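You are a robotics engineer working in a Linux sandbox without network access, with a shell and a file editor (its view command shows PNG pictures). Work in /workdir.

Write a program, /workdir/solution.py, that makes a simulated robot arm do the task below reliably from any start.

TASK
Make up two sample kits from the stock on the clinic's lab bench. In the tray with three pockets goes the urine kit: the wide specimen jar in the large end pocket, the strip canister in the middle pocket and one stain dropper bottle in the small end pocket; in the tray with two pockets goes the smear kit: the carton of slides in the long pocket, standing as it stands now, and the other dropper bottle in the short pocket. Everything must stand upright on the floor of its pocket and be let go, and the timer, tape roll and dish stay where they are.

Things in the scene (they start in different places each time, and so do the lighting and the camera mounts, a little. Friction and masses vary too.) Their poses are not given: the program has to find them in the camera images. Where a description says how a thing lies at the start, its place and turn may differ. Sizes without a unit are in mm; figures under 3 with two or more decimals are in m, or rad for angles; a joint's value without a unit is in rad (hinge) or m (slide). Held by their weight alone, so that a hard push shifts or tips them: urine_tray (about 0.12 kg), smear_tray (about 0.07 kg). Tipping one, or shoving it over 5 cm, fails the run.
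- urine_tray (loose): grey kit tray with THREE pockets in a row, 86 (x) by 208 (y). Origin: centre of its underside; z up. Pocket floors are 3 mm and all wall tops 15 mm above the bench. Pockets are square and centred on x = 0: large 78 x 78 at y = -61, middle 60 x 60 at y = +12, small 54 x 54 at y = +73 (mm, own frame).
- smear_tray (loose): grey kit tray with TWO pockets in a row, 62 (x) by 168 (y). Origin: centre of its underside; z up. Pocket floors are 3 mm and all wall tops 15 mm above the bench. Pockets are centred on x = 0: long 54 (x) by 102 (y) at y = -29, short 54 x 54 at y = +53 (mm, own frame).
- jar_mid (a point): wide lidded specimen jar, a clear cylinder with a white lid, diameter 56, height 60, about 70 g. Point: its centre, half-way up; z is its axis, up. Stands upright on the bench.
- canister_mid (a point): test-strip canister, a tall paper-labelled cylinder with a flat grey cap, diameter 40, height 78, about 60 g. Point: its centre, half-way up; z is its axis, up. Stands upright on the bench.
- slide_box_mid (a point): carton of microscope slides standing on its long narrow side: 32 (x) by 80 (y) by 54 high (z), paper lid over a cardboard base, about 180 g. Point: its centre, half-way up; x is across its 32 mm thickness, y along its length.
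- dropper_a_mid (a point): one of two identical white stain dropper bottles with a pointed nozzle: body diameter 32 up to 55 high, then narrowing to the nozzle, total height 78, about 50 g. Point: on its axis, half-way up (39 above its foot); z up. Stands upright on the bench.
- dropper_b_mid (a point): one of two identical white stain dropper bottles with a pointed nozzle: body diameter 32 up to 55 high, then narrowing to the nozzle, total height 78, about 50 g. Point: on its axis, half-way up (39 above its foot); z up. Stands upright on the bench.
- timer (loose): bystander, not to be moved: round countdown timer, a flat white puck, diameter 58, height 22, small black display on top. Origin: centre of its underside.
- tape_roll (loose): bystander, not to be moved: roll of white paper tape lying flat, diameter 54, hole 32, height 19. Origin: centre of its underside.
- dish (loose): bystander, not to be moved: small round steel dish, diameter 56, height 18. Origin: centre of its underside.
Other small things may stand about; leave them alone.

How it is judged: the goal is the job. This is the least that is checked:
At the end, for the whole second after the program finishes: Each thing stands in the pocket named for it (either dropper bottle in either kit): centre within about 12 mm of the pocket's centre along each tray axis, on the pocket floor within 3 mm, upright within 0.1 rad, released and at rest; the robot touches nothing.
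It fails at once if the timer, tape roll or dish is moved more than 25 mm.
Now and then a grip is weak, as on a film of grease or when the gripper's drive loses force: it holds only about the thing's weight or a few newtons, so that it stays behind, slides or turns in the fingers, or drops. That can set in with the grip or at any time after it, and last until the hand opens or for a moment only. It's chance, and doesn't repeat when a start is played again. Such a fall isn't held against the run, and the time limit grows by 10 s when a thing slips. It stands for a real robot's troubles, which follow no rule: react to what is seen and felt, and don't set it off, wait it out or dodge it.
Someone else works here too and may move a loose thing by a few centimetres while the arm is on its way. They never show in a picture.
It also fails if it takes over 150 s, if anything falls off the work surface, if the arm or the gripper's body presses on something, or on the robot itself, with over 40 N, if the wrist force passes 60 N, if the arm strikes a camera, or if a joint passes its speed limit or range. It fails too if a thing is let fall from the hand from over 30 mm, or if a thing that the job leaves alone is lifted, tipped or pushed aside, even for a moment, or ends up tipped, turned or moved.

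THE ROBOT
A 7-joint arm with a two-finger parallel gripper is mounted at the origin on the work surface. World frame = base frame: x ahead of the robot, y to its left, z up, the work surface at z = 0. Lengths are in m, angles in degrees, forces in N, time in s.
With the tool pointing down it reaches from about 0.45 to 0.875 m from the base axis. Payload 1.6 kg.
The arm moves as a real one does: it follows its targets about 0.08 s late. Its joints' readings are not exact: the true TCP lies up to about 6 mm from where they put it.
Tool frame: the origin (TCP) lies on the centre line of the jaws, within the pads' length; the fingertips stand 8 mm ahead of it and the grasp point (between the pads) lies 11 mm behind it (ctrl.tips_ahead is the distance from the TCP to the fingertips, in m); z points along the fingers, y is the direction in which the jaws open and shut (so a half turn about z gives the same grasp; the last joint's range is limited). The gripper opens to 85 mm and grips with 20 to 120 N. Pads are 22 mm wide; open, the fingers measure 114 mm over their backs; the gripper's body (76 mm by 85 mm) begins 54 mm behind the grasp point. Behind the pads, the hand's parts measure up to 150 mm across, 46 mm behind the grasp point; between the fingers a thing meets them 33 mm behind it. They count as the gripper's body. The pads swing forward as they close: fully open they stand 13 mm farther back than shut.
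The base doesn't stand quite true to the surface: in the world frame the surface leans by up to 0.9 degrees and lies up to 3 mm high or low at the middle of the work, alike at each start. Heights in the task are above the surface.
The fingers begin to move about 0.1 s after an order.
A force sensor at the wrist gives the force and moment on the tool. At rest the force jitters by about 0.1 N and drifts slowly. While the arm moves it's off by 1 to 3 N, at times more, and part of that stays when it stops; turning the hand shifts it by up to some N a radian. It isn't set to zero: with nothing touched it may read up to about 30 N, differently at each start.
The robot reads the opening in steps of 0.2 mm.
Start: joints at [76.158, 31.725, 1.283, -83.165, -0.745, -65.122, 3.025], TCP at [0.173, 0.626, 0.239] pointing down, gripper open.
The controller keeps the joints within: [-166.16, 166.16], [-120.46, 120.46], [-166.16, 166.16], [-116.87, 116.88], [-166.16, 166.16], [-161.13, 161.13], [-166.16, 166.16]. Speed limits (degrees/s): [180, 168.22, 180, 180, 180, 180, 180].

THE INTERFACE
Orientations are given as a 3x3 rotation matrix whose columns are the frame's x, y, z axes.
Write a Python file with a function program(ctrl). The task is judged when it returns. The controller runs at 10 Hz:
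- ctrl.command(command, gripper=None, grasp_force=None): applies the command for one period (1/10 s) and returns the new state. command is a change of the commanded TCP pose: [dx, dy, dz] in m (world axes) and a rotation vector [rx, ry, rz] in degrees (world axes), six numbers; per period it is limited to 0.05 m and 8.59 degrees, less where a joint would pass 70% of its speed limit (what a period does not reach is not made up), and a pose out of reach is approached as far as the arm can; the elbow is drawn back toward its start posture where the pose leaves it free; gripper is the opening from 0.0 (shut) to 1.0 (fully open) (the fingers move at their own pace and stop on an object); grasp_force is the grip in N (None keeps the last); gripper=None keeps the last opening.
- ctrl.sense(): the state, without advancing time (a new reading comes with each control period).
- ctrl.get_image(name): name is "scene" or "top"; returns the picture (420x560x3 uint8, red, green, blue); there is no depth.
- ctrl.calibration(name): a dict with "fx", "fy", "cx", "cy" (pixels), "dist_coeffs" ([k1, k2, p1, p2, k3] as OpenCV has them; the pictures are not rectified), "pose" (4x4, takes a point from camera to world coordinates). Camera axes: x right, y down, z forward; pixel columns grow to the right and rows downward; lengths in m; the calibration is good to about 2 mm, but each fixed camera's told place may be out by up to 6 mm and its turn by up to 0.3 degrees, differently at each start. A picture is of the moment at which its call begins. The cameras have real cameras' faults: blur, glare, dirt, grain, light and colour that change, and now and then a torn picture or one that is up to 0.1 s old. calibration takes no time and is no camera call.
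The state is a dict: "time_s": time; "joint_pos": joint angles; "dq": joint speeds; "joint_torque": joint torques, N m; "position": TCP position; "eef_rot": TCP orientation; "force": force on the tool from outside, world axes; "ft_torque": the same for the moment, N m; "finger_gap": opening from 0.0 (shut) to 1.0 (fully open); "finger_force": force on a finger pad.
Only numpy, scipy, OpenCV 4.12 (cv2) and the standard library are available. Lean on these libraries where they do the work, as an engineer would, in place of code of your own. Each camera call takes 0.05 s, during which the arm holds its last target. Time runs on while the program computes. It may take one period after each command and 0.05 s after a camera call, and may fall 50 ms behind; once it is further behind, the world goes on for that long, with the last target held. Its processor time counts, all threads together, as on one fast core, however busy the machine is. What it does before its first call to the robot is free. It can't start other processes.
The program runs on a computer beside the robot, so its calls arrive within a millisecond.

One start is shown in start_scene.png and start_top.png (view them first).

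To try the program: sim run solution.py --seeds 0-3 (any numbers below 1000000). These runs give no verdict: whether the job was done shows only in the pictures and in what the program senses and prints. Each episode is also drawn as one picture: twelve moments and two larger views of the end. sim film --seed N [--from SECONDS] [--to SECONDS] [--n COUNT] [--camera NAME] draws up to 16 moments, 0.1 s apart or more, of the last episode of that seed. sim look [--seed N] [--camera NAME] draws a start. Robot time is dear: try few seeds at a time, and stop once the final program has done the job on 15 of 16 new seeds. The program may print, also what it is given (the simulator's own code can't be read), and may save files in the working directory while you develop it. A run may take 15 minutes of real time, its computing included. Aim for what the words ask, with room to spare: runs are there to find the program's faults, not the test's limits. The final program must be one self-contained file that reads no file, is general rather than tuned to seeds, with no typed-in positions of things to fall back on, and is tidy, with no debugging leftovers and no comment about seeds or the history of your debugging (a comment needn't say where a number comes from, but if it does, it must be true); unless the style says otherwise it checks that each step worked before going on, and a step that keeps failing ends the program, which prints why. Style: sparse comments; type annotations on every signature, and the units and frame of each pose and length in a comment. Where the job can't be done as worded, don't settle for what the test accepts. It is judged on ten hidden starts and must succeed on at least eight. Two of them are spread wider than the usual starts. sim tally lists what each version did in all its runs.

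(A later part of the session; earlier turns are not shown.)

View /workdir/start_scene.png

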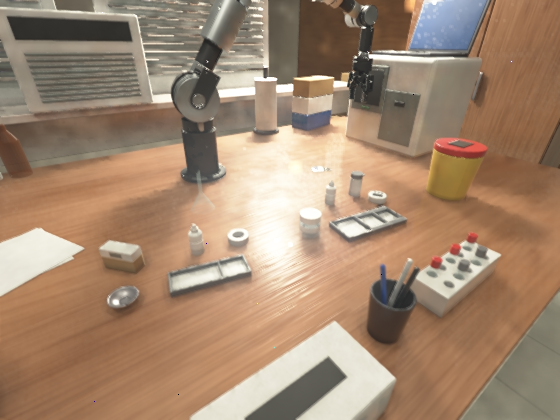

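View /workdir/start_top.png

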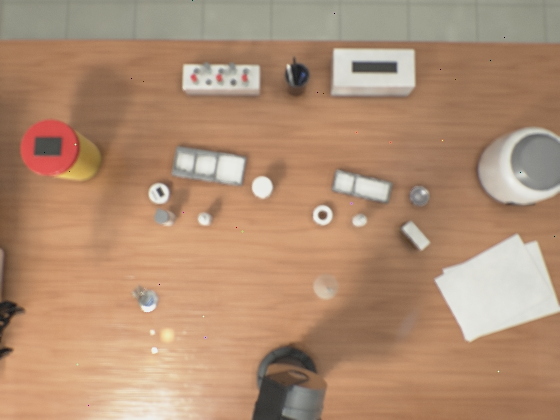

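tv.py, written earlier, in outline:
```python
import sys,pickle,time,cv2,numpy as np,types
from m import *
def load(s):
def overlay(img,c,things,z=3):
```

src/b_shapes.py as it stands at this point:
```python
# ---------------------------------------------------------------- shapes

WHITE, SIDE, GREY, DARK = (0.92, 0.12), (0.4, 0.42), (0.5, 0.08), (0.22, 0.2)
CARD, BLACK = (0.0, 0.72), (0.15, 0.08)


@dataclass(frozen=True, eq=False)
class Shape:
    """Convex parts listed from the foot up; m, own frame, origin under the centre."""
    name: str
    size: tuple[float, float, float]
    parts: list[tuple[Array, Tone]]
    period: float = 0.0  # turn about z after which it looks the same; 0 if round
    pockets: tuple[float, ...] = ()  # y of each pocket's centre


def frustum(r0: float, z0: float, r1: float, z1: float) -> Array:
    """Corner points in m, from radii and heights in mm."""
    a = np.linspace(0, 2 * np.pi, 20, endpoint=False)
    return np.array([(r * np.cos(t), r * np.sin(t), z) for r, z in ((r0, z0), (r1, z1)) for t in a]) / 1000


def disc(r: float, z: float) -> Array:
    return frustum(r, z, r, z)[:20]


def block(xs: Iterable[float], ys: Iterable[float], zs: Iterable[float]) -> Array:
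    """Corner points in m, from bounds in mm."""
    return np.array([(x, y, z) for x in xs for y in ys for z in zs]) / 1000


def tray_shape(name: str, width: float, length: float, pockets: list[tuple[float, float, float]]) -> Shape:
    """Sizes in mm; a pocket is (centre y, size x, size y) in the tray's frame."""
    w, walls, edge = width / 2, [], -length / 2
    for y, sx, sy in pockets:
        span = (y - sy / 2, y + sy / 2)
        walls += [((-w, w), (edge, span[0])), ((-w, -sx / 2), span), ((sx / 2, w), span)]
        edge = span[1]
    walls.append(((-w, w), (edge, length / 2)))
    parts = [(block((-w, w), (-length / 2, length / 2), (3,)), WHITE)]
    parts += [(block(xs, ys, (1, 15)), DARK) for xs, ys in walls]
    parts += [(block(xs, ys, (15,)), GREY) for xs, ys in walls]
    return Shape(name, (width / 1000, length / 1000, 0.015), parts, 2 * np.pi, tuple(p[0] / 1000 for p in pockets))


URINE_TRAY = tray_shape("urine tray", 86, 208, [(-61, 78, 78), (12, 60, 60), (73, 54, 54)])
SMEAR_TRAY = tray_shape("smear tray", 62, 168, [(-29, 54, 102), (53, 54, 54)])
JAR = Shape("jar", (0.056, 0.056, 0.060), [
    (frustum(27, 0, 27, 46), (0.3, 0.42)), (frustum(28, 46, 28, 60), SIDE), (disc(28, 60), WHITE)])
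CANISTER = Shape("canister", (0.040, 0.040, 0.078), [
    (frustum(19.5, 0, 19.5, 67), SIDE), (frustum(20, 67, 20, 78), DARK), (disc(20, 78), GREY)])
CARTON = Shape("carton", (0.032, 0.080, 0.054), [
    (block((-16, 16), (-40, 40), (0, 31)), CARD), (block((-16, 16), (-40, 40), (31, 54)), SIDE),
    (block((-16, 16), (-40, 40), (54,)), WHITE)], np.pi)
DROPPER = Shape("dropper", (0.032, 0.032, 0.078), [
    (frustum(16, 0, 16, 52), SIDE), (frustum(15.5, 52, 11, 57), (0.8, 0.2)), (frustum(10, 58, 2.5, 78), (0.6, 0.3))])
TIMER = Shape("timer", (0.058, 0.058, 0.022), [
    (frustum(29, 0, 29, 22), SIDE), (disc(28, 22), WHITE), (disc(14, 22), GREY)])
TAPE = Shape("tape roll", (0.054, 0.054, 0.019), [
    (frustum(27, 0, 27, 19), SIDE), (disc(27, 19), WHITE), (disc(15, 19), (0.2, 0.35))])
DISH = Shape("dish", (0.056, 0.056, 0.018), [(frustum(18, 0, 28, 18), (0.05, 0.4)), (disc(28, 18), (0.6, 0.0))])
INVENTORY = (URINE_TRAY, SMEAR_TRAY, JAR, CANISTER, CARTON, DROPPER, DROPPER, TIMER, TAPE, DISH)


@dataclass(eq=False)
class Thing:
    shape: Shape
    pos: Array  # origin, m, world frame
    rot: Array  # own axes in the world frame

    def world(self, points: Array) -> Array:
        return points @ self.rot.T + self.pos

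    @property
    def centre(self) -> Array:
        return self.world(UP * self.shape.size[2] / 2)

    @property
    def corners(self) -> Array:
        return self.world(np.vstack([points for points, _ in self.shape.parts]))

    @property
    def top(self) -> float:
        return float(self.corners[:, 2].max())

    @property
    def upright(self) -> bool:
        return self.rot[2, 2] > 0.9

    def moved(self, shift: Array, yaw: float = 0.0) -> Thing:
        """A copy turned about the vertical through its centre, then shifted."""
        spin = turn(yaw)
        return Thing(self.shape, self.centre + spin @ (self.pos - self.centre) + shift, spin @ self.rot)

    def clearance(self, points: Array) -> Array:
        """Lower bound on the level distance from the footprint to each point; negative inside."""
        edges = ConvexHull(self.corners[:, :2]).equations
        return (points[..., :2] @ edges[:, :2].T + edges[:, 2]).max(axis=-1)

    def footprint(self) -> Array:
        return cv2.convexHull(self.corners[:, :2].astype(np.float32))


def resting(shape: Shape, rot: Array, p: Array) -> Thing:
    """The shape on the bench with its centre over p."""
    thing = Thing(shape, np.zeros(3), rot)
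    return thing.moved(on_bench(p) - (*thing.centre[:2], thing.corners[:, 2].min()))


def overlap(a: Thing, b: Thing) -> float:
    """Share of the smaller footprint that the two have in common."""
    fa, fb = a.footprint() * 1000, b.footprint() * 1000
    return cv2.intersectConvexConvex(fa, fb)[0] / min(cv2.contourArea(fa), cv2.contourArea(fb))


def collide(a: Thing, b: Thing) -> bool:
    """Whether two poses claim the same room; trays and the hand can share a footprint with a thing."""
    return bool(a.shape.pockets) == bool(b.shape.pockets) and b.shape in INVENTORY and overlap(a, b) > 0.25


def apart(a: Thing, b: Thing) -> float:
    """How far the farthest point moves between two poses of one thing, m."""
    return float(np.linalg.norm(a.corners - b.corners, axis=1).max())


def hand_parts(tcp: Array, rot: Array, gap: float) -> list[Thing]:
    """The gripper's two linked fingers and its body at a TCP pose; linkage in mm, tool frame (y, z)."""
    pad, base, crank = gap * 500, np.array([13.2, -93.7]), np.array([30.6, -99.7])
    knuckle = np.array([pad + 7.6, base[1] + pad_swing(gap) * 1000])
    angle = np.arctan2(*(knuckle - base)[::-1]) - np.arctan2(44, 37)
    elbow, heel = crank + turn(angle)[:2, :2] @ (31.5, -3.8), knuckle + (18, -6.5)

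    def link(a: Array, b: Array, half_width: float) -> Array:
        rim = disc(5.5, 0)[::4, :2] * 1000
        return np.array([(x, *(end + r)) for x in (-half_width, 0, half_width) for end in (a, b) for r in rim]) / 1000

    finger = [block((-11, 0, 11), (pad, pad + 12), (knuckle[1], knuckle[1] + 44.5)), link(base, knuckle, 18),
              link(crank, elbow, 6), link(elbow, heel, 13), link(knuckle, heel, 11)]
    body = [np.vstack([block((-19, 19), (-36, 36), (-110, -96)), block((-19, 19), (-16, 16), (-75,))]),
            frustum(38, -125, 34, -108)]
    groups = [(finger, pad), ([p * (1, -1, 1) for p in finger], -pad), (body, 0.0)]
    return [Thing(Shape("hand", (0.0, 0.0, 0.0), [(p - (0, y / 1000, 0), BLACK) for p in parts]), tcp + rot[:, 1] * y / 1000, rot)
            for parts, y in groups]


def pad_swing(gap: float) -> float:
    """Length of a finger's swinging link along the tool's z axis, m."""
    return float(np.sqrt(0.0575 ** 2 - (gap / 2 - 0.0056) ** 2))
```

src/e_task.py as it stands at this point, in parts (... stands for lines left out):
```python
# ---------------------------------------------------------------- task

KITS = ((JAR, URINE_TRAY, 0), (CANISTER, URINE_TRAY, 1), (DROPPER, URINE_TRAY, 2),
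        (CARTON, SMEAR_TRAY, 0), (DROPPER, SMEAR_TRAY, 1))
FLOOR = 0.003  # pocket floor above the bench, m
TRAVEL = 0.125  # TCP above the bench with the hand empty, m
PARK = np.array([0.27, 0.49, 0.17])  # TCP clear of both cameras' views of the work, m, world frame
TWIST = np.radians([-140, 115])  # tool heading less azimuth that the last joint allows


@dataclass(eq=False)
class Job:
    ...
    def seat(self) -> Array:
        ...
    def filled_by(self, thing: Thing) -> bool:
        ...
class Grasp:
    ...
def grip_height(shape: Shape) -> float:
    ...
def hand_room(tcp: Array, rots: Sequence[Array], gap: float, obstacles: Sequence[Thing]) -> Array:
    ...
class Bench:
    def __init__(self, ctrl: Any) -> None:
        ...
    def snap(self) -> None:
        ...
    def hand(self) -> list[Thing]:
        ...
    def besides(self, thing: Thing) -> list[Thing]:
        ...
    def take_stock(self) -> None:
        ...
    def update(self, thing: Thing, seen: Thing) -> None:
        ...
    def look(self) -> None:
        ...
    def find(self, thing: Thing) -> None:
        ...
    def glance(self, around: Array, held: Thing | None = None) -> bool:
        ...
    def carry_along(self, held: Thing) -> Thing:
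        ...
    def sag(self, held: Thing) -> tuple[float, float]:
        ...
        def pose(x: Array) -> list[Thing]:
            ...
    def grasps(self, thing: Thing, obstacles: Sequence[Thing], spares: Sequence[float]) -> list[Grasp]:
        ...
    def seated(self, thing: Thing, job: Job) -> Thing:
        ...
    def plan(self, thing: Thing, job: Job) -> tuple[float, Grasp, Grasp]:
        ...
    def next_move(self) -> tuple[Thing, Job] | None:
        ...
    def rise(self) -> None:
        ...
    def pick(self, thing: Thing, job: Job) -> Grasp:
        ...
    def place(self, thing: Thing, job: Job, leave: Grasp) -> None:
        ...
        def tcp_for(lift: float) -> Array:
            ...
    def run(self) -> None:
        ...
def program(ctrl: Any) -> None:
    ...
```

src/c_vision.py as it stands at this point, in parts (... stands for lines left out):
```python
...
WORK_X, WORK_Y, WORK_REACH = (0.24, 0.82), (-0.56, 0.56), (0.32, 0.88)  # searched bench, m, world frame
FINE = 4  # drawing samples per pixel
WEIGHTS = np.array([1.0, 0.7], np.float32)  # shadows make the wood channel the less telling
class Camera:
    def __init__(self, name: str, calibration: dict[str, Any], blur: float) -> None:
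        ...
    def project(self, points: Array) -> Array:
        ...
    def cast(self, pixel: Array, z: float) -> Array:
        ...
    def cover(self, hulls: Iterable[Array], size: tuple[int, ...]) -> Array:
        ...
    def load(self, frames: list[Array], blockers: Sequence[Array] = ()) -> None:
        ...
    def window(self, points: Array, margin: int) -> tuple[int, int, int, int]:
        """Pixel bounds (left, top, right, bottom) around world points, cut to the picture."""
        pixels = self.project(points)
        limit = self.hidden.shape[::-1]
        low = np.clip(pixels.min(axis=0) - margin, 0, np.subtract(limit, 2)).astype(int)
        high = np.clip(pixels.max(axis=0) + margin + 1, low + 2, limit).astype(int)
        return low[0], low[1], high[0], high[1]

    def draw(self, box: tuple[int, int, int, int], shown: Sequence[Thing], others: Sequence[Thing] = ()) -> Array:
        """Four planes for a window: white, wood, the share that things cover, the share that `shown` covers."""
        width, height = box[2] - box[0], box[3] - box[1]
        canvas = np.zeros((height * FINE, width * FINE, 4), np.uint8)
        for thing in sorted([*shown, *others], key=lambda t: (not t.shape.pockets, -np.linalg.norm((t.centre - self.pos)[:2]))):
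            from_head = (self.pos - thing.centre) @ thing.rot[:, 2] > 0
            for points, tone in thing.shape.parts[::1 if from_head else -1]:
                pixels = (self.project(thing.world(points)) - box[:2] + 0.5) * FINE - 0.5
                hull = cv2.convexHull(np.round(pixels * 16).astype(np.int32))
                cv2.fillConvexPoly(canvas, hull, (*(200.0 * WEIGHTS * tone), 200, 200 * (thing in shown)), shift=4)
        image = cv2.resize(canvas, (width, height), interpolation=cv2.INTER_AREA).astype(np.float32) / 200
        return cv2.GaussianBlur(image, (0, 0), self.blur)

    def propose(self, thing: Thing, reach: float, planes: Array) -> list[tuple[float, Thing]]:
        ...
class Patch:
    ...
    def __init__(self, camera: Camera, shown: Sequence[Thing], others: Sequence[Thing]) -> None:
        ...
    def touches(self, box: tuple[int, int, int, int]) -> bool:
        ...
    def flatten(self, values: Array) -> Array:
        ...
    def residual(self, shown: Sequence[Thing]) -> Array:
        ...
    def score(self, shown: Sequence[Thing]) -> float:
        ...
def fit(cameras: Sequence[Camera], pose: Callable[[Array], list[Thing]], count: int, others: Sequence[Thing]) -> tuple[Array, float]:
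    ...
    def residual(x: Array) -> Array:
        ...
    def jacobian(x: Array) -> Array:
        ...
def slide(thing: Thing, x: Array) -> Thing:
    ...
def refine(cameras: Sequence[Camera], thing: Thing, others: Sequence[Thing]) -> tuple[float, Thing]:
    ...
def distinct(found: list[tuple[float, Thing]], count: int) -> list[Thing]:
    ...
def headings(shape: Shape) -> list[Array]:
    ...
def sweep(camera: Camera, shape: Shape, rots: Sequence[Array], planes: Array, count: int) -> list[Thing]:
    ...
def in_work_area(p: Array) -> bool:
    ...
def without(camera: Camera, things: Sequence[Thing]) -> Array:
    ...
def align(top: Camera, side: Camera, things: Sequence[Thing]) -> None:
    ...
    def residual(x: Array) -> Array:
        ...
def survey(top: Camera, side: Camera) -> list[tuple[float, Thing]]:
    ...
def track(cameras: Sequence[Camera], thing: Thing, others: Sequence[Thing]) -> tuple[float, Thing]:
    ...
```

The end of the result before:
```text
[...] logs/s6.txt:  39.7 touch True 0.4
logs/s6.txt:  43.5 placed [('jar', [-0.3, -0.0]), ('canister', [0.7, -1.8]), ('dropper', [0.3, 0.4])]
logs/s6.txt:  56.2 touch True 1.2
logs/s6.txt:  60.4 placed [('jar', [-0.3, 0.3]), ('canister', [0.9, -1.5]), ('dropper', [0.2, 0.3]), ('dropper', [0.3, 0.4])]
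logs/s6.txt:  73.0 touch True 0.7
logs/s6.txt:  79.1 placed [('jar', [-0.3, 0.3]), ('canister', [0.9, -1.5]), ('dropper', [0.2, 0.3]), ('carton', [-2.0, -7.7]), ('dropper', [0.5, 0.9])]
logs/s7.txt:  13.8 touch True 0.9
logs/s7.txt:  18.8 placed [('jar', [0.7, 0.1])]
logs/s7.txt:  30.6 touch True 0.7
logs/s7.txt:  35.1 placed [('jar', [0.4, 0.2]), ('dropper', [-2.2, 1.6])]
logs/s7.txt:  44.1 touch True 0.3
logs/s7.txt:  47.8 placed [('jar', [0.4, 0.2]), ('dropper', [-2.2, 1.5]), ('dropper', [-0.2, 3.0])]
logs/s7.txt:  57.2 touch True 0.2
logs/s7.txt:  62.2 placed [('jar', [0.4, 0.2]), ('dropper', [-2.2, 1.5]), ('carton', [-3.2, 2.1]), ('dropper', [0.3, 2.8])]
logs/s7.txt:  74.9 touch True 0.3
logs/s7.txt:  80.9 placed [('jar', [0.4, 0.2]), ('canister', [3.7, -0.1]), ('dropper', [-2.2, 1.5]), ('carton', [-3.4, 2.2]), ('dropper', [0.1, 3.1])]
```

```bash
cd /workdir; export OMP_NUM_THREADS=1 OPENBLAS_NUM_THREADS=1
cat > an.py <<'E'
from tv import *
SH={s.name:s for s in INVENTORY}
exec(open('src/d_arm.py').read(),M.__dict__)
from m import *
def snap(d,i):
    sn=d['snaps'][i];cs=[Camera('top',d['cal']['top'],1.1),Camera('scene',d['cal']['scene'],0.8)]
    cs[1].rot,cs[1].pos=sn['side']
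    a=Arm.__new__(Arm);a.state=sn['state']
    for c in cs:c.load([sn[c.name]]*3,a.hulls())
    return cs,[Thing(SH[n],p,R) for n,p,R in sn['things']],sn
def L(s): return pickle.load(open(f'logs/s{s}.pkl','rb'))
E
cat > t3.py <<'E'
from an import *
d=L(6)
for l in d['log']:
    if 19.5<l['time_s']<26.5: print(f"{l['time_s']:.1f} z{l['position'][2]*1e3:.1f} g{l['finger_gap']*85:.1f} f{l['finger_force']:.1f} F{l['force'][2]:.1f}",end=' | ')
rows=[]
for s in range(2,8):
    d=L(s);print('\n',s,'q3',[int(sn['state']['joint_pos'][2]) for sn in d['snaps']],'q7',np.ptp([l['joint_pos'][6] for l in d['log']]))
    cs,th,sn=snap(d,-1);r=[]
    for c in cs:
      for tr in th[:2]:
        u,v=c.project(tr.centre+UP*.02).astype(int);box=(u-55,v-35,u+55,v+35)
        dr=c.draw(box,th);cr=np.s_[box[1]:box[3],box[0]:box[2]]
        mod=dr[...,:2]+(1-dr[...,2:3])*c.bare[cr]
        g=lambda a:np.repeat(np.clip(a*220+20,0,255).astype(np.uint8)[...,None],3,2)
        r.append(np.vstack([sn[c.name][cr],g(c.planes[cr][...,0]),g(mod[...,0]),g(c.planes[cr][...,1]),g(mod[...,1])]))
    if s in(2,5,7):rows.append(np.hstack(r))
cv2.imwrite('x.png',cv2.resize(np.hstack(rows[:2]),None,fx=2.25,fy=2.25,interpolation=cv2.INTER_CUBIC)[...,::-1])
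d=L(2);ims=[]
for i in (1,2,4,5,10,11):
    cs,th,sn=snap(d,i);ims.append([np.where(c.hidden[...,None]>0,sn[c.name]//2+np.uint8([0,60,0]),sn[c.name]) for c in cs])
cv2.imwrite('y.png',np.vstack([np.hstack([ims[i][k] for i in range(g,g+3)]) for g in(0,3) for k in (0,1)])[...,::-1])
E
python3 t3.py; grep -h -e sag -e hand logs/s[3-7].txt | cut -c1-60 | paste - - - | column -t -s$'\t'
```

View /workdir/x.png

View /workdir/y.png

```text
19.5 z86.7 g64.1 f0.0 F2.9 | 19.6 z85.3 g64.1 f0.0 F2.8 | 19.7 z83.9 g64.1 f0.0 F3.0 | 19.8 z82.7 g64.1 f0.0 F2.7 | 19.9 z80.9 g64.1 f0.0 F2.7 | 20.0 z76.2 g64.1 f0.0 F4.0 | 20.1 z66.6 g64.1 f0.0 F3.5 | 20.2 z55.3 g64.1 f0.0 F2.9 | 20.3 z46.8 g64.1 f0.0 F1.7 | 20.4 z44.0 g64.1 f0.0 F2.6 | 20.5 z44.3 g64.1 f0.0 F3.1 | 20.6 z44.9 g51.0 f0.0 F2.8 | 20.7 z45.2 g36.0 f0.0 F2.4 | 20.8 z45.4 g30.9 f24.7 F3.1 | 20.9 z45.4 g30.9 f24.7 F3.0 | 21.0 z46.2 g31.3 f9.4 F1.5 | 21.1 z52.8 g31.6 f5.9 F1.1 | 21.2 z67.7 g31.6 f5.8 F1.5 | 21.3 z84.7 g31.6 f5.8 F2.9 | 21.4 z97.4 g31.6 f5.8 F3.4 | 21.5 z102.1 g31.6 f5.8 F2.3 | 21.6 z102.1 g31.6 f5.8 F2.7 | 21.7 z101.2 g31.6 f5.8 F3.0 | 21.8 z100.4 g31.6 f5.8 F3.5 | 21.9 z99.9 g31.6 f5.8 F3.1 | 22.0 z99.4 g31.6 f5.8 F1.9 | 22.1 z98.8 g31.6 f5.8 F2.2 | 22.2 z98.1 g31.6 f5.8 F2.4 | 22.3 z97.3 g31.6 f5.8 F2.3 | 22.4 z96.5 g31.6 f5.8 F2.1 | 22.5 z96.6 g31.6 f5.8 F2.4 | 22.6 z97.5 g31.6 f5.8 F1.5 | 23.3 z98.9 g31.6 f5.8 F1.9 | 23.4 z98.0 g31.6 f5.8 F2.9 | 23.5 z92.1 g31.6 f5.8 F3.4 | 23.6 z79.2 g31.6 f5.8 F3.1 | 23.7 z66.6 g31.6 f5.8 F1.5 | 23.8 z61.5 g31.6 f5.8 F1.6 | 23.9 z61.7 g31.6 f5.8 F1.9 | 24.0 z61.6 g31.6 f5.8 F1.9 | 24.1 z61.0 g31.6 f5.8 F1.9 | 24.2 z60.4 g31.6 f5.8 F2.4 | 24.3 z59.7 g31.6 f5.8 F2.3 | 24.4 z58.2 g31.6 f5.8 F2.6 | 24.5 z56.5 g31.6 f5.8 F2.1 | 24.6 z55.0 g31.6 f5.8 F2.1 | 24.7 z53.8 g31.6 f5.8 F2.2 | 24.8 z52.5 g31.6 f5.8 F2.3 | 24.9 z51.3 g31.6 f5.8 F2.3 | 25.0 z50.1 g31.6 f5.8 F2.2 | 25.1 z48.9 g31.6 f5.8 F2.4 | 25.2 z47.7 g31.6 f5.8 F2.8 | 25.3 z46.6 g31.6 f6.1 F3.6 | 25.4 z45.4 g31.6 f5.9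 F3.3 | 25.5 z44.2 g31.6 f5.8 F3.2 | 25.6 z42.9 g31.6 f5.8 F3.0 | 25.7 z42.0 g31.6 f5.8 F3.1 | 25.8 z41.6 g44.9 f0.0 F3.0 | 25.9 z41.5 g47.9 f0.0 F2.7 | 26.0 z41.3 g47.9 f0.0 F2.8 | 26.1 z42.2 g47.9 f0.0 F2.0 | 26.2 z49.7 g47.9 f0.0 F1.3 | 26.3 z67.9 g47.9 f0.0 F2.0 | 26.4 z90.9 g47.9 f0.0 F0.8 | 26.5 z112.0 g47.9 f0.0 F2.5 | 
 2 q3 [1, -28, -31, -4, -13, -6, -1, 1, 2, 0, 0, -16, -7, 0, 11, 7, 1] q7 241.67451131917375

 3 q3 [1, 3, 0, 0, -14, -8, -1, -42, -43, -24, -2, -6, 1, 0, 18, 11, 1] q7 255.14576591288045

 4 q3 [1, 5, 3, 0, -14, -1, 0, -5, 0, 0, -10, 0, 1, -17, 0, 0] q7 250.2143711831274

 5 q3 [1, 3, 2, 0, -4, 0, 0, -28, -18, -2, -20, -14, 0, -6, 5, 5] q7 255.08167275739902

 6 q3 [1, -6, -9, -2, -11, -4, 0, 1, -4, -1, -10, -2, -1, -27, -29, 0, 0] q7 142.32246136005946

 7 q3 [1, -13, -3, 0, -6, -1, 0, -5, 0, 0, -1, -3, 0, 0, 1, 0] q7 162.41876809386073
bash: column: command not found
```

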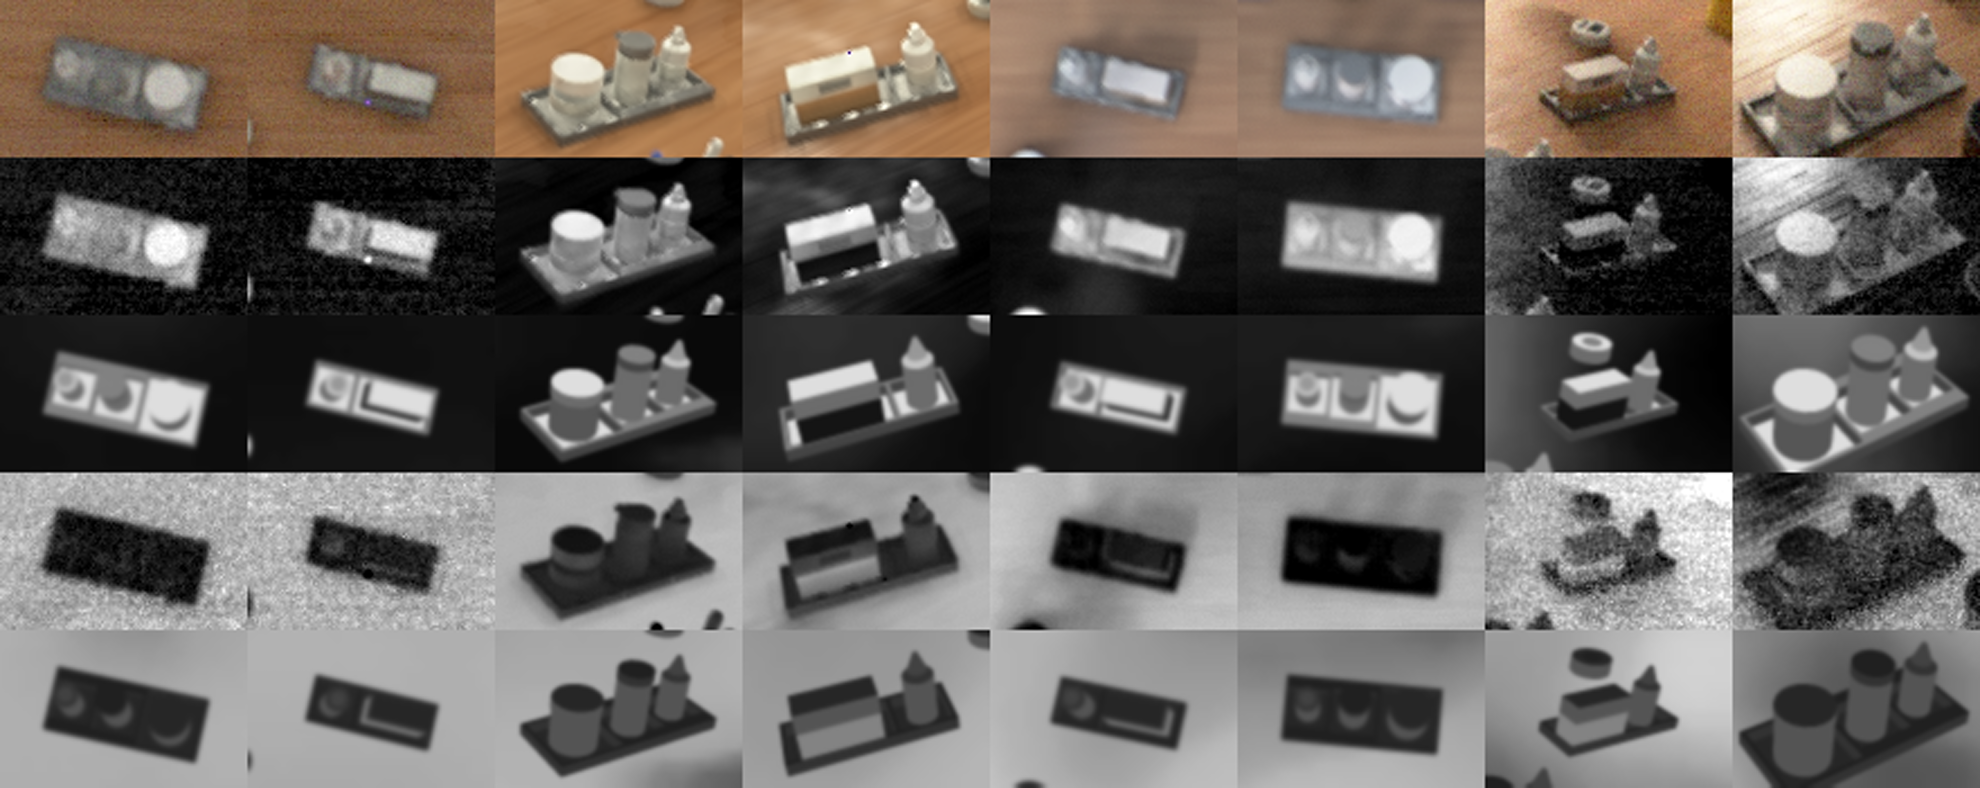

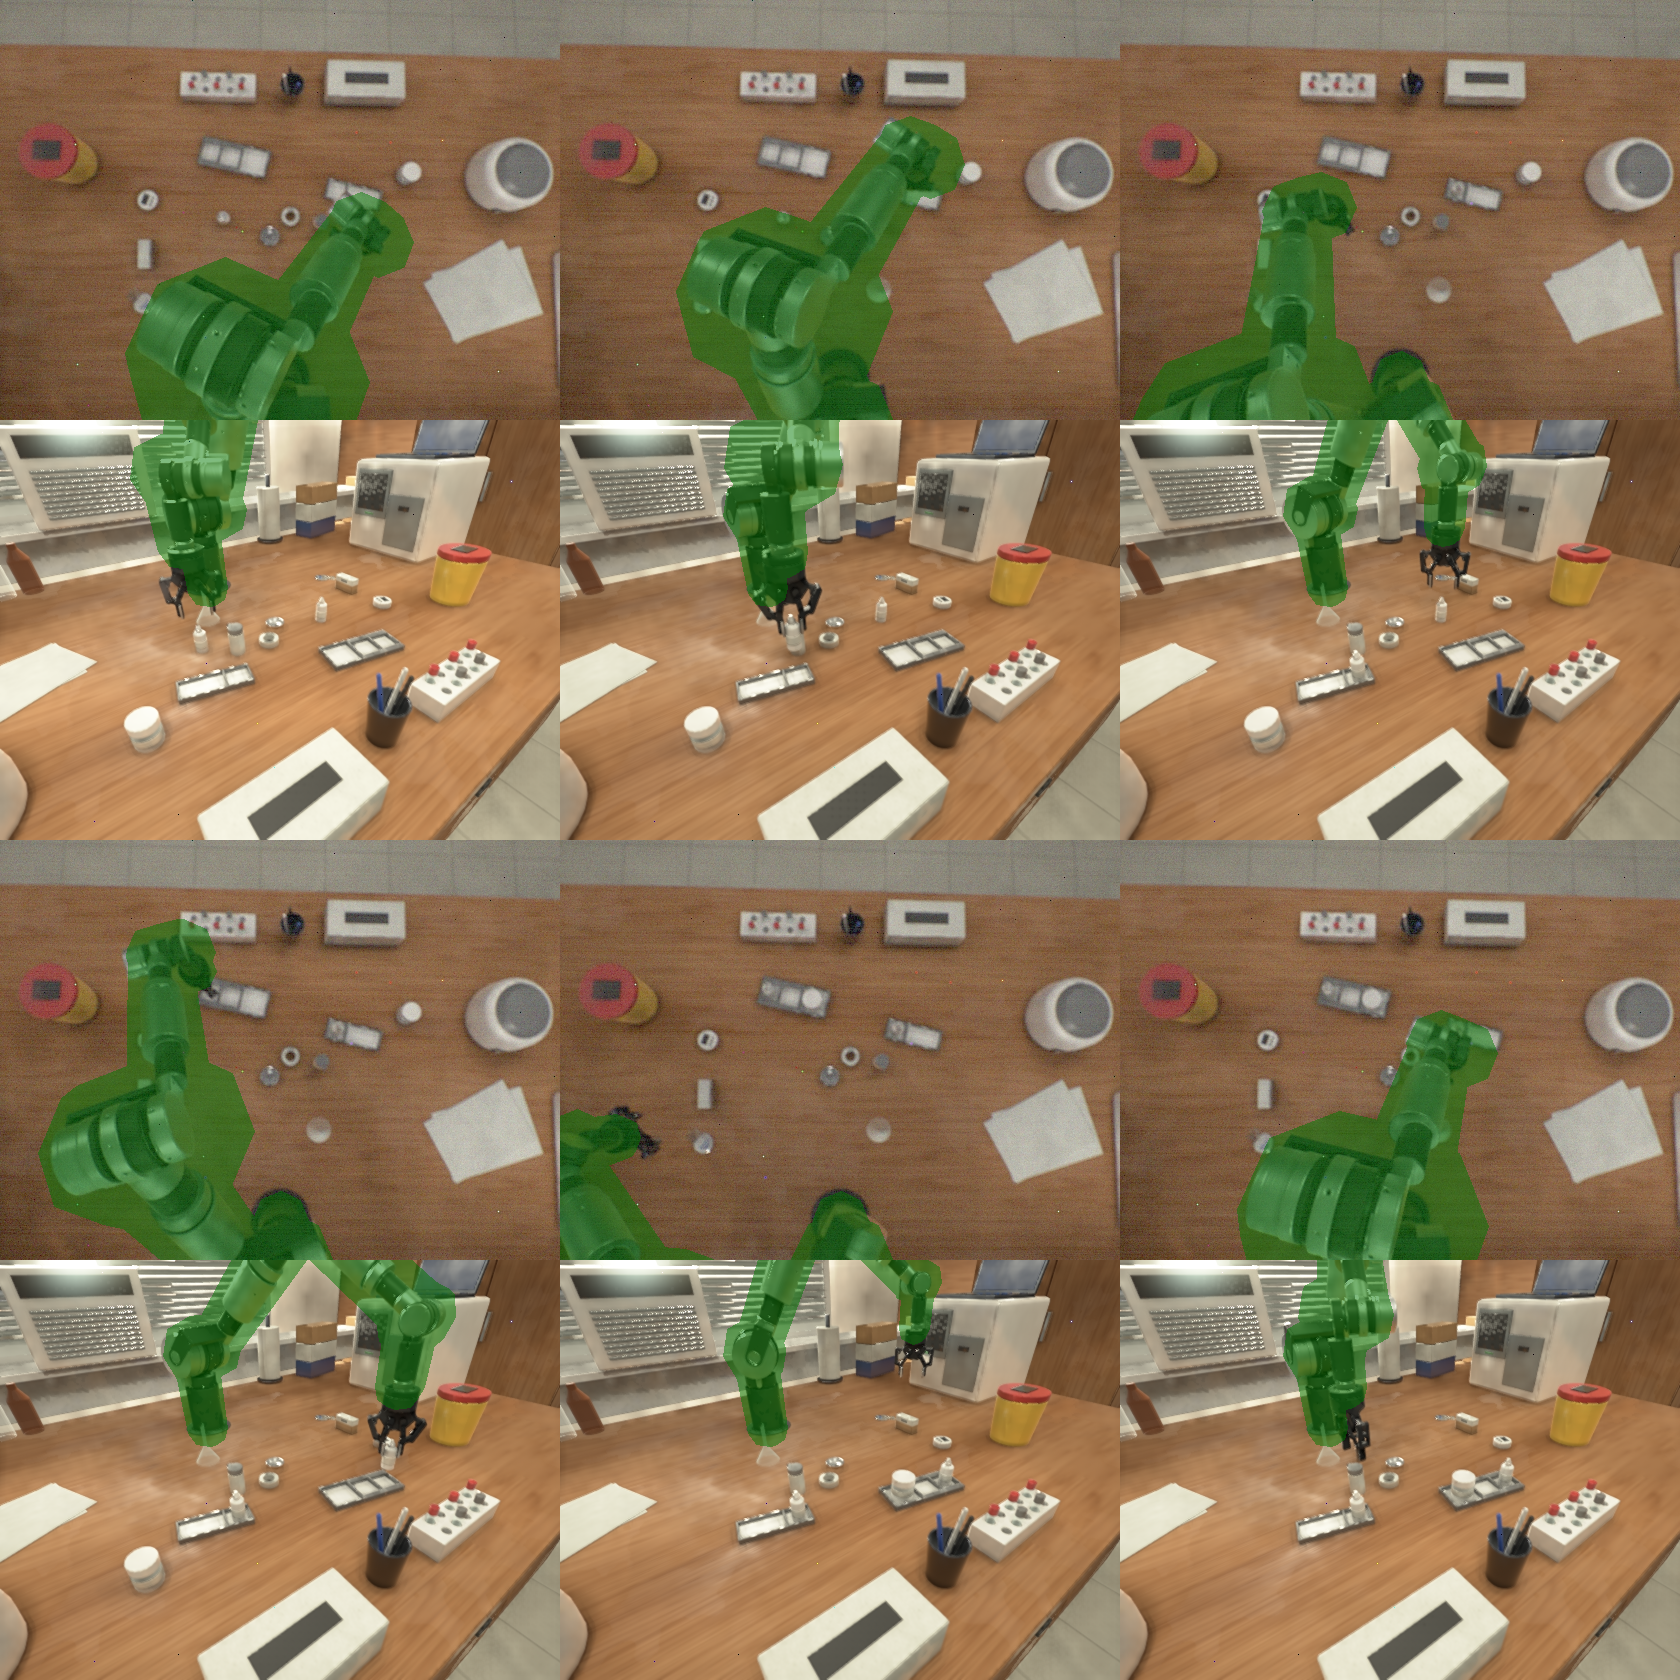

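```bash
cd /workdir; export OMP_NUM_THREADS=1 OPENBLAS_NUM_THREADS=1
cat > t4.py <<'E'
from an import *
for s in range(2,8):
    d=L(s);cs,th,sn=snap(d,-1);o=''
    for t in th:
        if t.shape in (TIMER,TAPE,DISH):continue
        ot=[u for u in th if u is not t]
        a,ta=refine(cs[:1],t,ot);b,tb=refine(cs[1:],t,ot);j,tj=refine(cs,t,ot)
        tr=min(th[:2],key=lambda k:k.clearance(t.centre));off=min(((tj.pos-tr.world(np.array([0,y,0])))@tr.rot*1e3 for y in tr.shape.pockets),key=np.linalg.norm)
        o+=f'{t.shape.name[:3]} {a*100:.0f}/{b*100:.0f} {apart(ta,tb)*1e3:.1f}'+('' if t.shape.pockets else f' {off[:2].round(0)}')+'| '
    print(o)
E
python3 t4.py
python3 - <<'E'
p='src/b_shapes.py';s=open(p).read()
s=s.replace('''    w, walls, edge = width / 2, [], -length / 2
''','''    w, floors, walls, edge = width / 2, [], [], -length / 2
''').replace('''        edge = span[1]
''','''        floors.append((block((-sx / 2, sx / 2), span, (3,)), WHITE))
        edge = span[1]
''').replace('''    parts = [(block((-w, w), (-length / 2, length / 2), (3,)), WHITE)]
    parts += [(block(xs, ys, (1, 15)), DARK) for xs, ys in walls]
    parts += [(block(xs, ys, (15,)), GREY) for xs, ys in walls]
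''','''    parts = floors + [(block(xs, ys, zs), tone) for xs, ys in walls for zs, tone in (((1, 15), DARK), ((15,), GREY))]
''').replace("CARD, BLACK = (0.0, 0.72), (0.15, 0.08)","CARD, BLACK, SHADED, PALE = (0.0, 0.72), (0.15, 0.08), (0.55, 0.12), (0.55, 0.25)")
s=s.replace('''    def footprint(self)''','''    def seats(self) -> Array:
        """Centres of a tray's pocket floors."""
        return self.world(np.array([(0.0, y, FLOOR) for y in self.shape.pockets]).reshape(-1, 3))

    def footprint(self)''').replace('''WHITE, SIDE, GREY''','''FLOOR = 0.003  # pocket floor above the bench, m
WHITE, SIDE, GREY''')
open(p,'w').write(s)
p='src/c_vision.py';s=open(p).read()
a=s.index("        for thing in sorted([*shown");b=s.index("        image = cv2.resize(canvas")
s=s[:a]+'''        for thing, points, tone in self.layers([*shown, *others]):
            pixels = (self.project(thing.world(points)) - box[:2] + 0.5) * FINE - 0.5
            hull = cv2.convexHull(np.round(pixels * 16).astype(np.int32))
            cv2.fillConvexPoly(canvas, hull, (*(200.0 * WEIGHTS * tone), 200, 200 * (thing in shown)), shift=4)
'''+s[b:]
s=s.replace('''    def draw(self''','''    def layers(self, things: Sequence[Thing]) -> list[tuple[Thing, Array, Tone]]:
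        """All parts in painting order. A filled pocket is shaded, and its floor lightens the thing in it."""
        groups, seated = [], []
        stock = [t for t in things if t.shape in STOCK]
        for tray in (t for t in things if t.shape.pockets):
            parts, count = tray.shape.parts, len(tray.shape.pockets)
            for seat, (points, tone) in zip(tray.seats(), parts):
                inside = [t for t in stock if np.linalg.norm(t.pos - seat) < 0.03]
                seated += inside
                groups.append((np.inf, tray, [(points, SHADED if inside else tone)]))
            for i in range(count, len(parts), 2):
                middle = tray.world((parts[i][0][0] + parts[i][0][-1]) / 2)
                groups.append((np.hypot(*(middle - self.pos)[:2]), tray, parts[i:i + 2]))
        for thing in (t for t in things if not t.shape.pockets):
            lying = thing.shape in STOCK and not thing.upright
            parts = [(p, PALE if tone is SIDE and (lying or thing in seated) else tone) for p, tone in thing.shape.parts]
            from_head = (self.pos - thing.centre) @ thing.rot[:, 2] > 0
            distance = np.hypot(*(thing.centre - self.pos)[:2]) - 0.04 * lying  # it may lie across walls
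            groups.append((distance, thing, parts if from_head else parts[::-1]))
        return [(thing, *part) for _, thing, parts in sorted(groups, key=lambda g: -g[0]) for part in parts]

    def draw(self''')
open(p,'w').write(s)
p='src/b_shapes.py';s=open(p).read()
s=s.replace("(frustum(27, 0, 27, 46), (0.3, 0.42))","(frustum(27, 0, 27, 46), SIDE)")
s=s.replace("INVENTORY = (URINE_TRAY, SMEAR_TRAY, JAR, CANISTER, CARTON, DROPPER, DROPPER, TIMER, TAPE, DISH)","TRAYS, STOCK = (URINE_TRAY, SMEAR_TRAY), (JAR, CANISTER, CARTON, DROPPER, DROPPER)\nINVENTORY = (*TRAYS, *STOCK, TIMER, TAPE, DISH)")
open(p,'w').write(s)
E
echo; python3 t4.py;  grep -h -e sag -e hand logs/s[3-7].txt | cut -c1-44 | paste - - - - ; grep -h glance logs/s[2-7].txt | awk '$(NF-1)<0.7 || $NF>4' | paste - - - -
```

```text
uri 86/84 1.7| sme 84/72 1.0| jar 0/87 6.7 [-2.  1.]| dro 0/90 6.7 [-2.  3.]| car 54/86 2.4 [-1. -2.]| dro 31/83 1.0 [-2.  1.]| can 29/83 13.0 [1. 2.]| 
sme 88/85 2.1| uri 88/85 1.8| car 48/89 3.2 [ 3. -4.]| dro 0/83 11.3 [-4.  2.]| can 16/86 6.6 [4. 1.]| dro 3/83 0.1 [-1.  3.]| jar 0/84 7.6 [1. 3.]| 
sme 83/80 0.8| uri 89/68 0.5| car 78/86 3.4 [-2. -0.]| jar 0/84 11.0 [-2.  1.]| dro 0/76 1.0 [-1.  2.]| dro 4/87 11.1 [-1. -0.]| can 19/86 11.0 [0. 3.]| 
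sme 78/62 2.1| uri 87/63 1.0| car 60/68 4.9 [-1. -3.]| jar 0/64 7.0 [-0.  1.]| dro 0/76 12.9 [-1. -2.]| can 0/57 2.2 [ 2. -3.]| dro 0/70 17.2 [0. 0.]| 
sme 82/56 1.9| uri 84/78 1.6| jar 4/83 7.8 [-0.  0.]| dro 0/76 14.2 [-3.  6.]| dro 0/76 12.4 [-0.  4.]| can 0/78 23.1 [ 1. -2.]| car 69/87 3.3 [-2. -8.]| 
sme 86/91 2.9| uri 83/72 0.6| jar 0/75 6.2 [1. 0.]| car 74/89 4.6 [-3.  2.]| can 0/80 15.1 [ 4. -0.]| dro 0/83 17.0 [-2.  2.]| dro 0/89 17.5 [0. 3.]| 

uri 92/92 0.9| sme 86/78 2.0| jar 56/95 1.4 [-2.  2.]| dro 40/92 4.8 [-3.  3.]| car 65/88 1.5 [ 0. -2.]| dro 26/84 5.7 [-2.  1.]| can 49/90 9.2 [2. 1.]| 
sme 91/87 0.6| uri 95/89 1.5| car 79/90 2.7 [ 4. -3.]| dro 38/83 7.1 [-2.  0.]| can 70/88 3.4 [4. 1.]| dro 60/91 3.8 [-1.  4.]| jar 46/90 2.3 [1. 3.]| 
sme 90/78 2.1| uri 96/72 0.0| car 84/82 1.3 [-2. -1.]| jar 66/89 2.9 [-2.  2.]| dro 39/79 3.1 [-1.  2.]| dro 44/91 2.2 [-2.  0.]| can 58/90 5.3 [0. 3.]| 
sme 85/62 1.5| uri 95/59 1.6| car 75/72 4.0 [ 0. -3.]| jar 58/62 0.9 [1. 1.]| dro 24/75 4.0 [-1. -2.]| can 62/45 2.3 [ 3. -3.]| dro 49/70 1.3 [-1.  1.]| 
sme 86/60 2.1| uri 94/84 0.3| jar 73/89 1.3 [-0.  0.]| dro 38/75 7.4 [-2.  5.]| dro 35/82 4.0 [1. 3.]| can 9/75 4.4 [-0. -1.]| car 76/84 1.4 [-1. -9.]| 
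sme 94/92 1.8| uri 95/80 0.5| jar 72/86 2.2 [-0.  0.]| car 88/89 3.6 [-4.  2.]| can 46/87 1.5 [ 4. -0.]| dro 36/89 3.4 [-3.  2.]| dro 44/88 7.8 [0. 2.]| 
   5.6 hand 0.71 [ 1.7 -3.7] [0. 0. 0.]	   5.6 hand 0.71 [ 0.2 -0.2] [ 1.7 -3.7  0. 	   9.5 hand 0.78 [-0.2  0.1] [ 1.9 -3.9  0. 	   9.7 sag [[0.82, 0.49, -2.13], [0.73, -0.1
  17.1 hand 0.73 [-2.2  3.9] [ 1.7 -3.8  0. 	  17.1 hand 0.73 [-1.1  1. ] [-0.5  0.1  0. 	  21.9 hand 0.77 [0.9 0.4] [-1.6  1.1  0. ]	  22.1 sag [[0.62, 0.95, 2.25], [0.52, 1.3, 
  32.7 hand 0.46 [-5.7 -0.7] [-0.6  1.5  0. 	  32.7 hand 0.49 [-0.8  0.1] [-6.4  0.8  0. 	  33.6 hand 0.6 [0. 0.] [-7.2  0.9  0. ]	  39.0 hand 0.69 [6.7 0. ] [-7.2  0.9  0. ]
  39.0 hand 0.71 [0.1 0. ] [-0.5  0.9  0. ]	  39.4 sag [[0.6, 0.12, -1.31], [0.43, 0.61,	  51.2 hand 0.71 [-9.4 -1.1] [-0.4  0.9  0. 	  51.2 hand 0.7 [-1.   0.1] [-9.8 -0.2  0. ]
  57.3 hand 0.76 [11.1  1.5] [-10.8  -0.1   	  57.3 hand 0.78 [ 0.1 -0. ] [0.3 1.4 0. ]	  57.8 sag [[0.75, 0.38, -0.85], [0.68, 0.49	  67.9 hand 0.58 [-6.5  6.9] [0.3 1.4 0. ]
  67.9 hand 0.58 [-1.8  3. ] [-6.1  8.3  0. 	  72.6 hand 0.71 [ 4.3 -6.4] [-8.  11.3  0. 	  72.6 hand 0.72 [ 0.7 -0.7] [-3.7  4.9  0. 	  72.9 sag [[0.51, 2.33, -1.7], [0.47, 2.59,
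   6.0 hand 0.73 [ 0.1 -4.7] [0. 0. 0.]	   6.0 hand 0.73 [0. 0.] [ 0.1 -4.7  0. ]	  10.3 hand 0.86 [-2.   2.6] [ 0.1 -4.7  0. 	  10.5 sag [[0.84, 0.98, -0.2], [0.72, 1.1, 
  20.8 hand 0.05 [-0.7  7.7] [-1.9 -2.1  0. 	  20.8 hand 0.05 [-0.7  7.7] [-1.9 -2.1  0. 	  25.7 hand 0.58 [0.9 4.2] [-1.9 -2.1  0. ]	  25.7 hand 0.62 [-0.  0.] [-1.   2.1  0. ]
  25.9 sag [[0.66, 1.6, -0.73], [0.53, 1.54,	  36.7 hand 0.5 [0.9 2.2] [-1.   2.1  0. ]	  41.8 hand 0.72 [ 1.  -5.9] [-0.1  4.3  0. 	  41.9 hand 0.73 [-0. -0.] [ 0.9 -1.6  0. ]
  42.3 sag [[0.7, 4.62, -2.6], [0.52, 5.53, 	  50.9 hand 0.67 [-4.5  3.4] [ 0.9 -1.6  0. 	  50.9 hand 0.67 [-1.4  1.8] [-3.6  1.8  0. 	  56.4 hand 0.81 [ 1.5 -1.3] [-5.   3.6  0. 
  57.5 sag [[0.76, 0.22, -3.45], [0.65, 0.45	  67.5 hand 0.64 [-3.1  1.5] [-3.5  2.3  0. 	  73.7 hand 0.66 [2.8 0.2] [-6.5  3.8  0. ]	  74.0 sag [[0.68, 1.52, 1.5], [0.61, 1.75, 
   5.1 hand 0.55 [ 4.8 -5.1] [0. 0. 0.]	   5.1 hand 0.54 [ 1. -1.] [ 4.8 -5.1  0. ]	  10.0 hand 0.72 [-4.2  0.3] [ 5.8 -6.1  0. 	  10.0 hand 0.73 [-0. -0.] [ 1.6 -5.8  0. ]
  10.2 sag [[0.78, 1.6, -1.21], [0.67, 1.3, 	  17.6 hand 0.56 [0.5 5.8] [ 1.6 -5.8  0. ]	  17.6 hand 0.56 [ 0.2 -0.2] [ 2.1 -0.   0. 	  22.4 hand 0.46 [-2.1  1.1] [ 2.3 -0.2  0. 
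  23.1 sag [[0.38, 2.35, 1.31], [0.23, 3.31,	  33.4 hand 0.67 [-1.6  4.4] [0.2 0.9 0. ]	  33.4 hand 0.67 [-0.  0.] [-1.5  5.3  0. ]	  38.0 hand 0.56 [-0.2 -2.1] [-1.5  5.4  0. 
  38.5 sag [[0.51, 0.12, -0.48], [0.4, 0.7, 	  49.5 hand 0.0 [0. 0.] [-1.7  3.3  0. ]	  54.9 hand 0.63 [-0.7 -1.6] [-1.7  3.3  0. 	  55.9 sag [[0.48, 2.14, 0.32], [0.39, 3.45,
  67.8 hand 0.43 [-0.5  4.9] [-2.3  1.7  0. 	  67.8 hand 0.47 [0.2 0.1] [-2.8  6.6  0. ]	  74.7 hand 0.6 [ 0.2 -2.6] [-2.6  6.7  0. ]	  75.0 sag [[0.38, 1.08, -0.27], [0.35, 2.64
   5.9 hand 0.79 [-0.9 -1. ] [0. 0. 0.]	   9.9 hand 0.73 [-0.9  1.7] [-0.9 -1.   0. 	  10.0 sag [[0.64, 0.89, 4.07], [0.49, 1.27,	  18.7 hand 0.8 [-1.4  1.6] [-1.9  0.6  0. ]
  22.9 hand 0.79 [-0.2  1.6] [-3.2  2.2  0. 	  23.2 sag [[0.71, 0.88, 0.75], [0.58, 1.48,	  31.7 hand 0.57 [ 1.7 -6.5] [-3.4  3.8  0. 	  31.7 hand 0.58 [ 0.6 -0.7] [-1.8 -2.7  0. 
  36.5 hand 0.82 [-0.4  2.7] [-1.2 -3.4  0. 	  37.2 sag [[0.71, 1.5, -1.57], [0.59, 1.74,	  46.8 hand 0.8 [-3.4  3.9] [-1.6 -0.7  0. ]	  46.8 hand 0.81 [0. 0.] [-5.   3.3  0. ]
  52.7 hand 0.66 [ 1.4 -1.9] [-5.   3.3  0. 	  53.6 sag [[0.71, 0.87, 0.82], [0.61, 1.38,	  62.5 hand 0.55 [-7.   3.2] [-3.6  1.3  0. 	  62.5 hand 0.51 [-0.4  0.4] [-10.7   4.6   
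  63.3 hand 0.56 [-0.2  0.9] [-11.   5.   0.	  69.9 hand 0.7 [10.9 -4.2] [-11.2   5.9   0	  69.9 hand 0.72 [ 0.4 -0.2] [-0.4  1.7  0. 	  70.2 sag [[0.6, -3.52, 7.6], [0.37, -4.35,
   7.3 hand 0.75 [-0.5  2.2] [0. 0. 0.]	  11.3 hand 0.63 [2.7 1.1] [-0.5  2.2  0. ]	  11.5 sag [[0.81, 1.12, 0.35], [0.31, 1.33,	  22.7 hand 0.64 [-0.4 -1.1] [2.2 3.3 0. ]
  27.6 hand 0.71 [-0.8  0.2] [1.8 2.2 0. ]	  28.2 sag [[0.76, 0.46, 0.76], [0.65, 0.25,	  36.6 hand 0.53 [-0.8 -7.5] [1.1 2.4 0. ]	  36.6 hand 0.53 [ 1.3 -2.3] [ 0.2 -5.2  0. 
  41.7 hand 0.72 [-0.1  2. ] [ 1.6 -7.5  0. 	  41.8 sag [[0.8, 1.09, -0.73], [0.67, 1.49,	  49.4 hand 0.59 [-1.1  0.7] [ 1.5 -5.4  0. 	  54.1 hand 0.82 [0.3 1.4] [ 0.4 -4.7  0. ]
  54.5 sag [[0.71, 0.02, 0.0], [0.56, 0.32, 	  66.3 hand 0.36 [-10.8   5.9] [ 0.7 -3.4  0	  66.3 hand 0.55 [-2.7 -0.1] [-10.1   2.6   	  71.3 hand 0.6 [9.3 3.2] [-12.8   2.5   0. 
  71.3 hand 0.64 [ 1.1 -0.2] [-3.5  5.7  0. 	  72.1 sag [[0.69, 2.91, -0.77], [0.61, 3.08		
  11.8 glance canister 0.68 2.5	  35.1 glance jar 0.9 19.2	  56.4 glance jar 0.42 0.0	  72.5 glance dropper 0.52 0.2
  32.7 glance jar 0.77 25.2	  39.2 glance canister 0.61 1.5	  57.6 glance canister 0.67 0.5	  57.3 glance jar 0.41 0.0
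  73.9 glance dropper 0.36 0.5	   5.3 glance dropper 0.66 1.0	  17.7 glance canister 0.43 1.2	  38.4 glance canister 0.53 2.6
  55.7 glance canister 0.29 2.9	  74.8 glance dropper 0.69 6.2	  37.1 glance jar 0.41 0.0	  53.5 glance canister 0.41 0.1
  62.6 glance carton 0.7 8.5	  63.5 glance carton 0.68 0.0	  22.8 glance dropper 0.6 1.4	  66.5 glance canister 0.69 2.2
```

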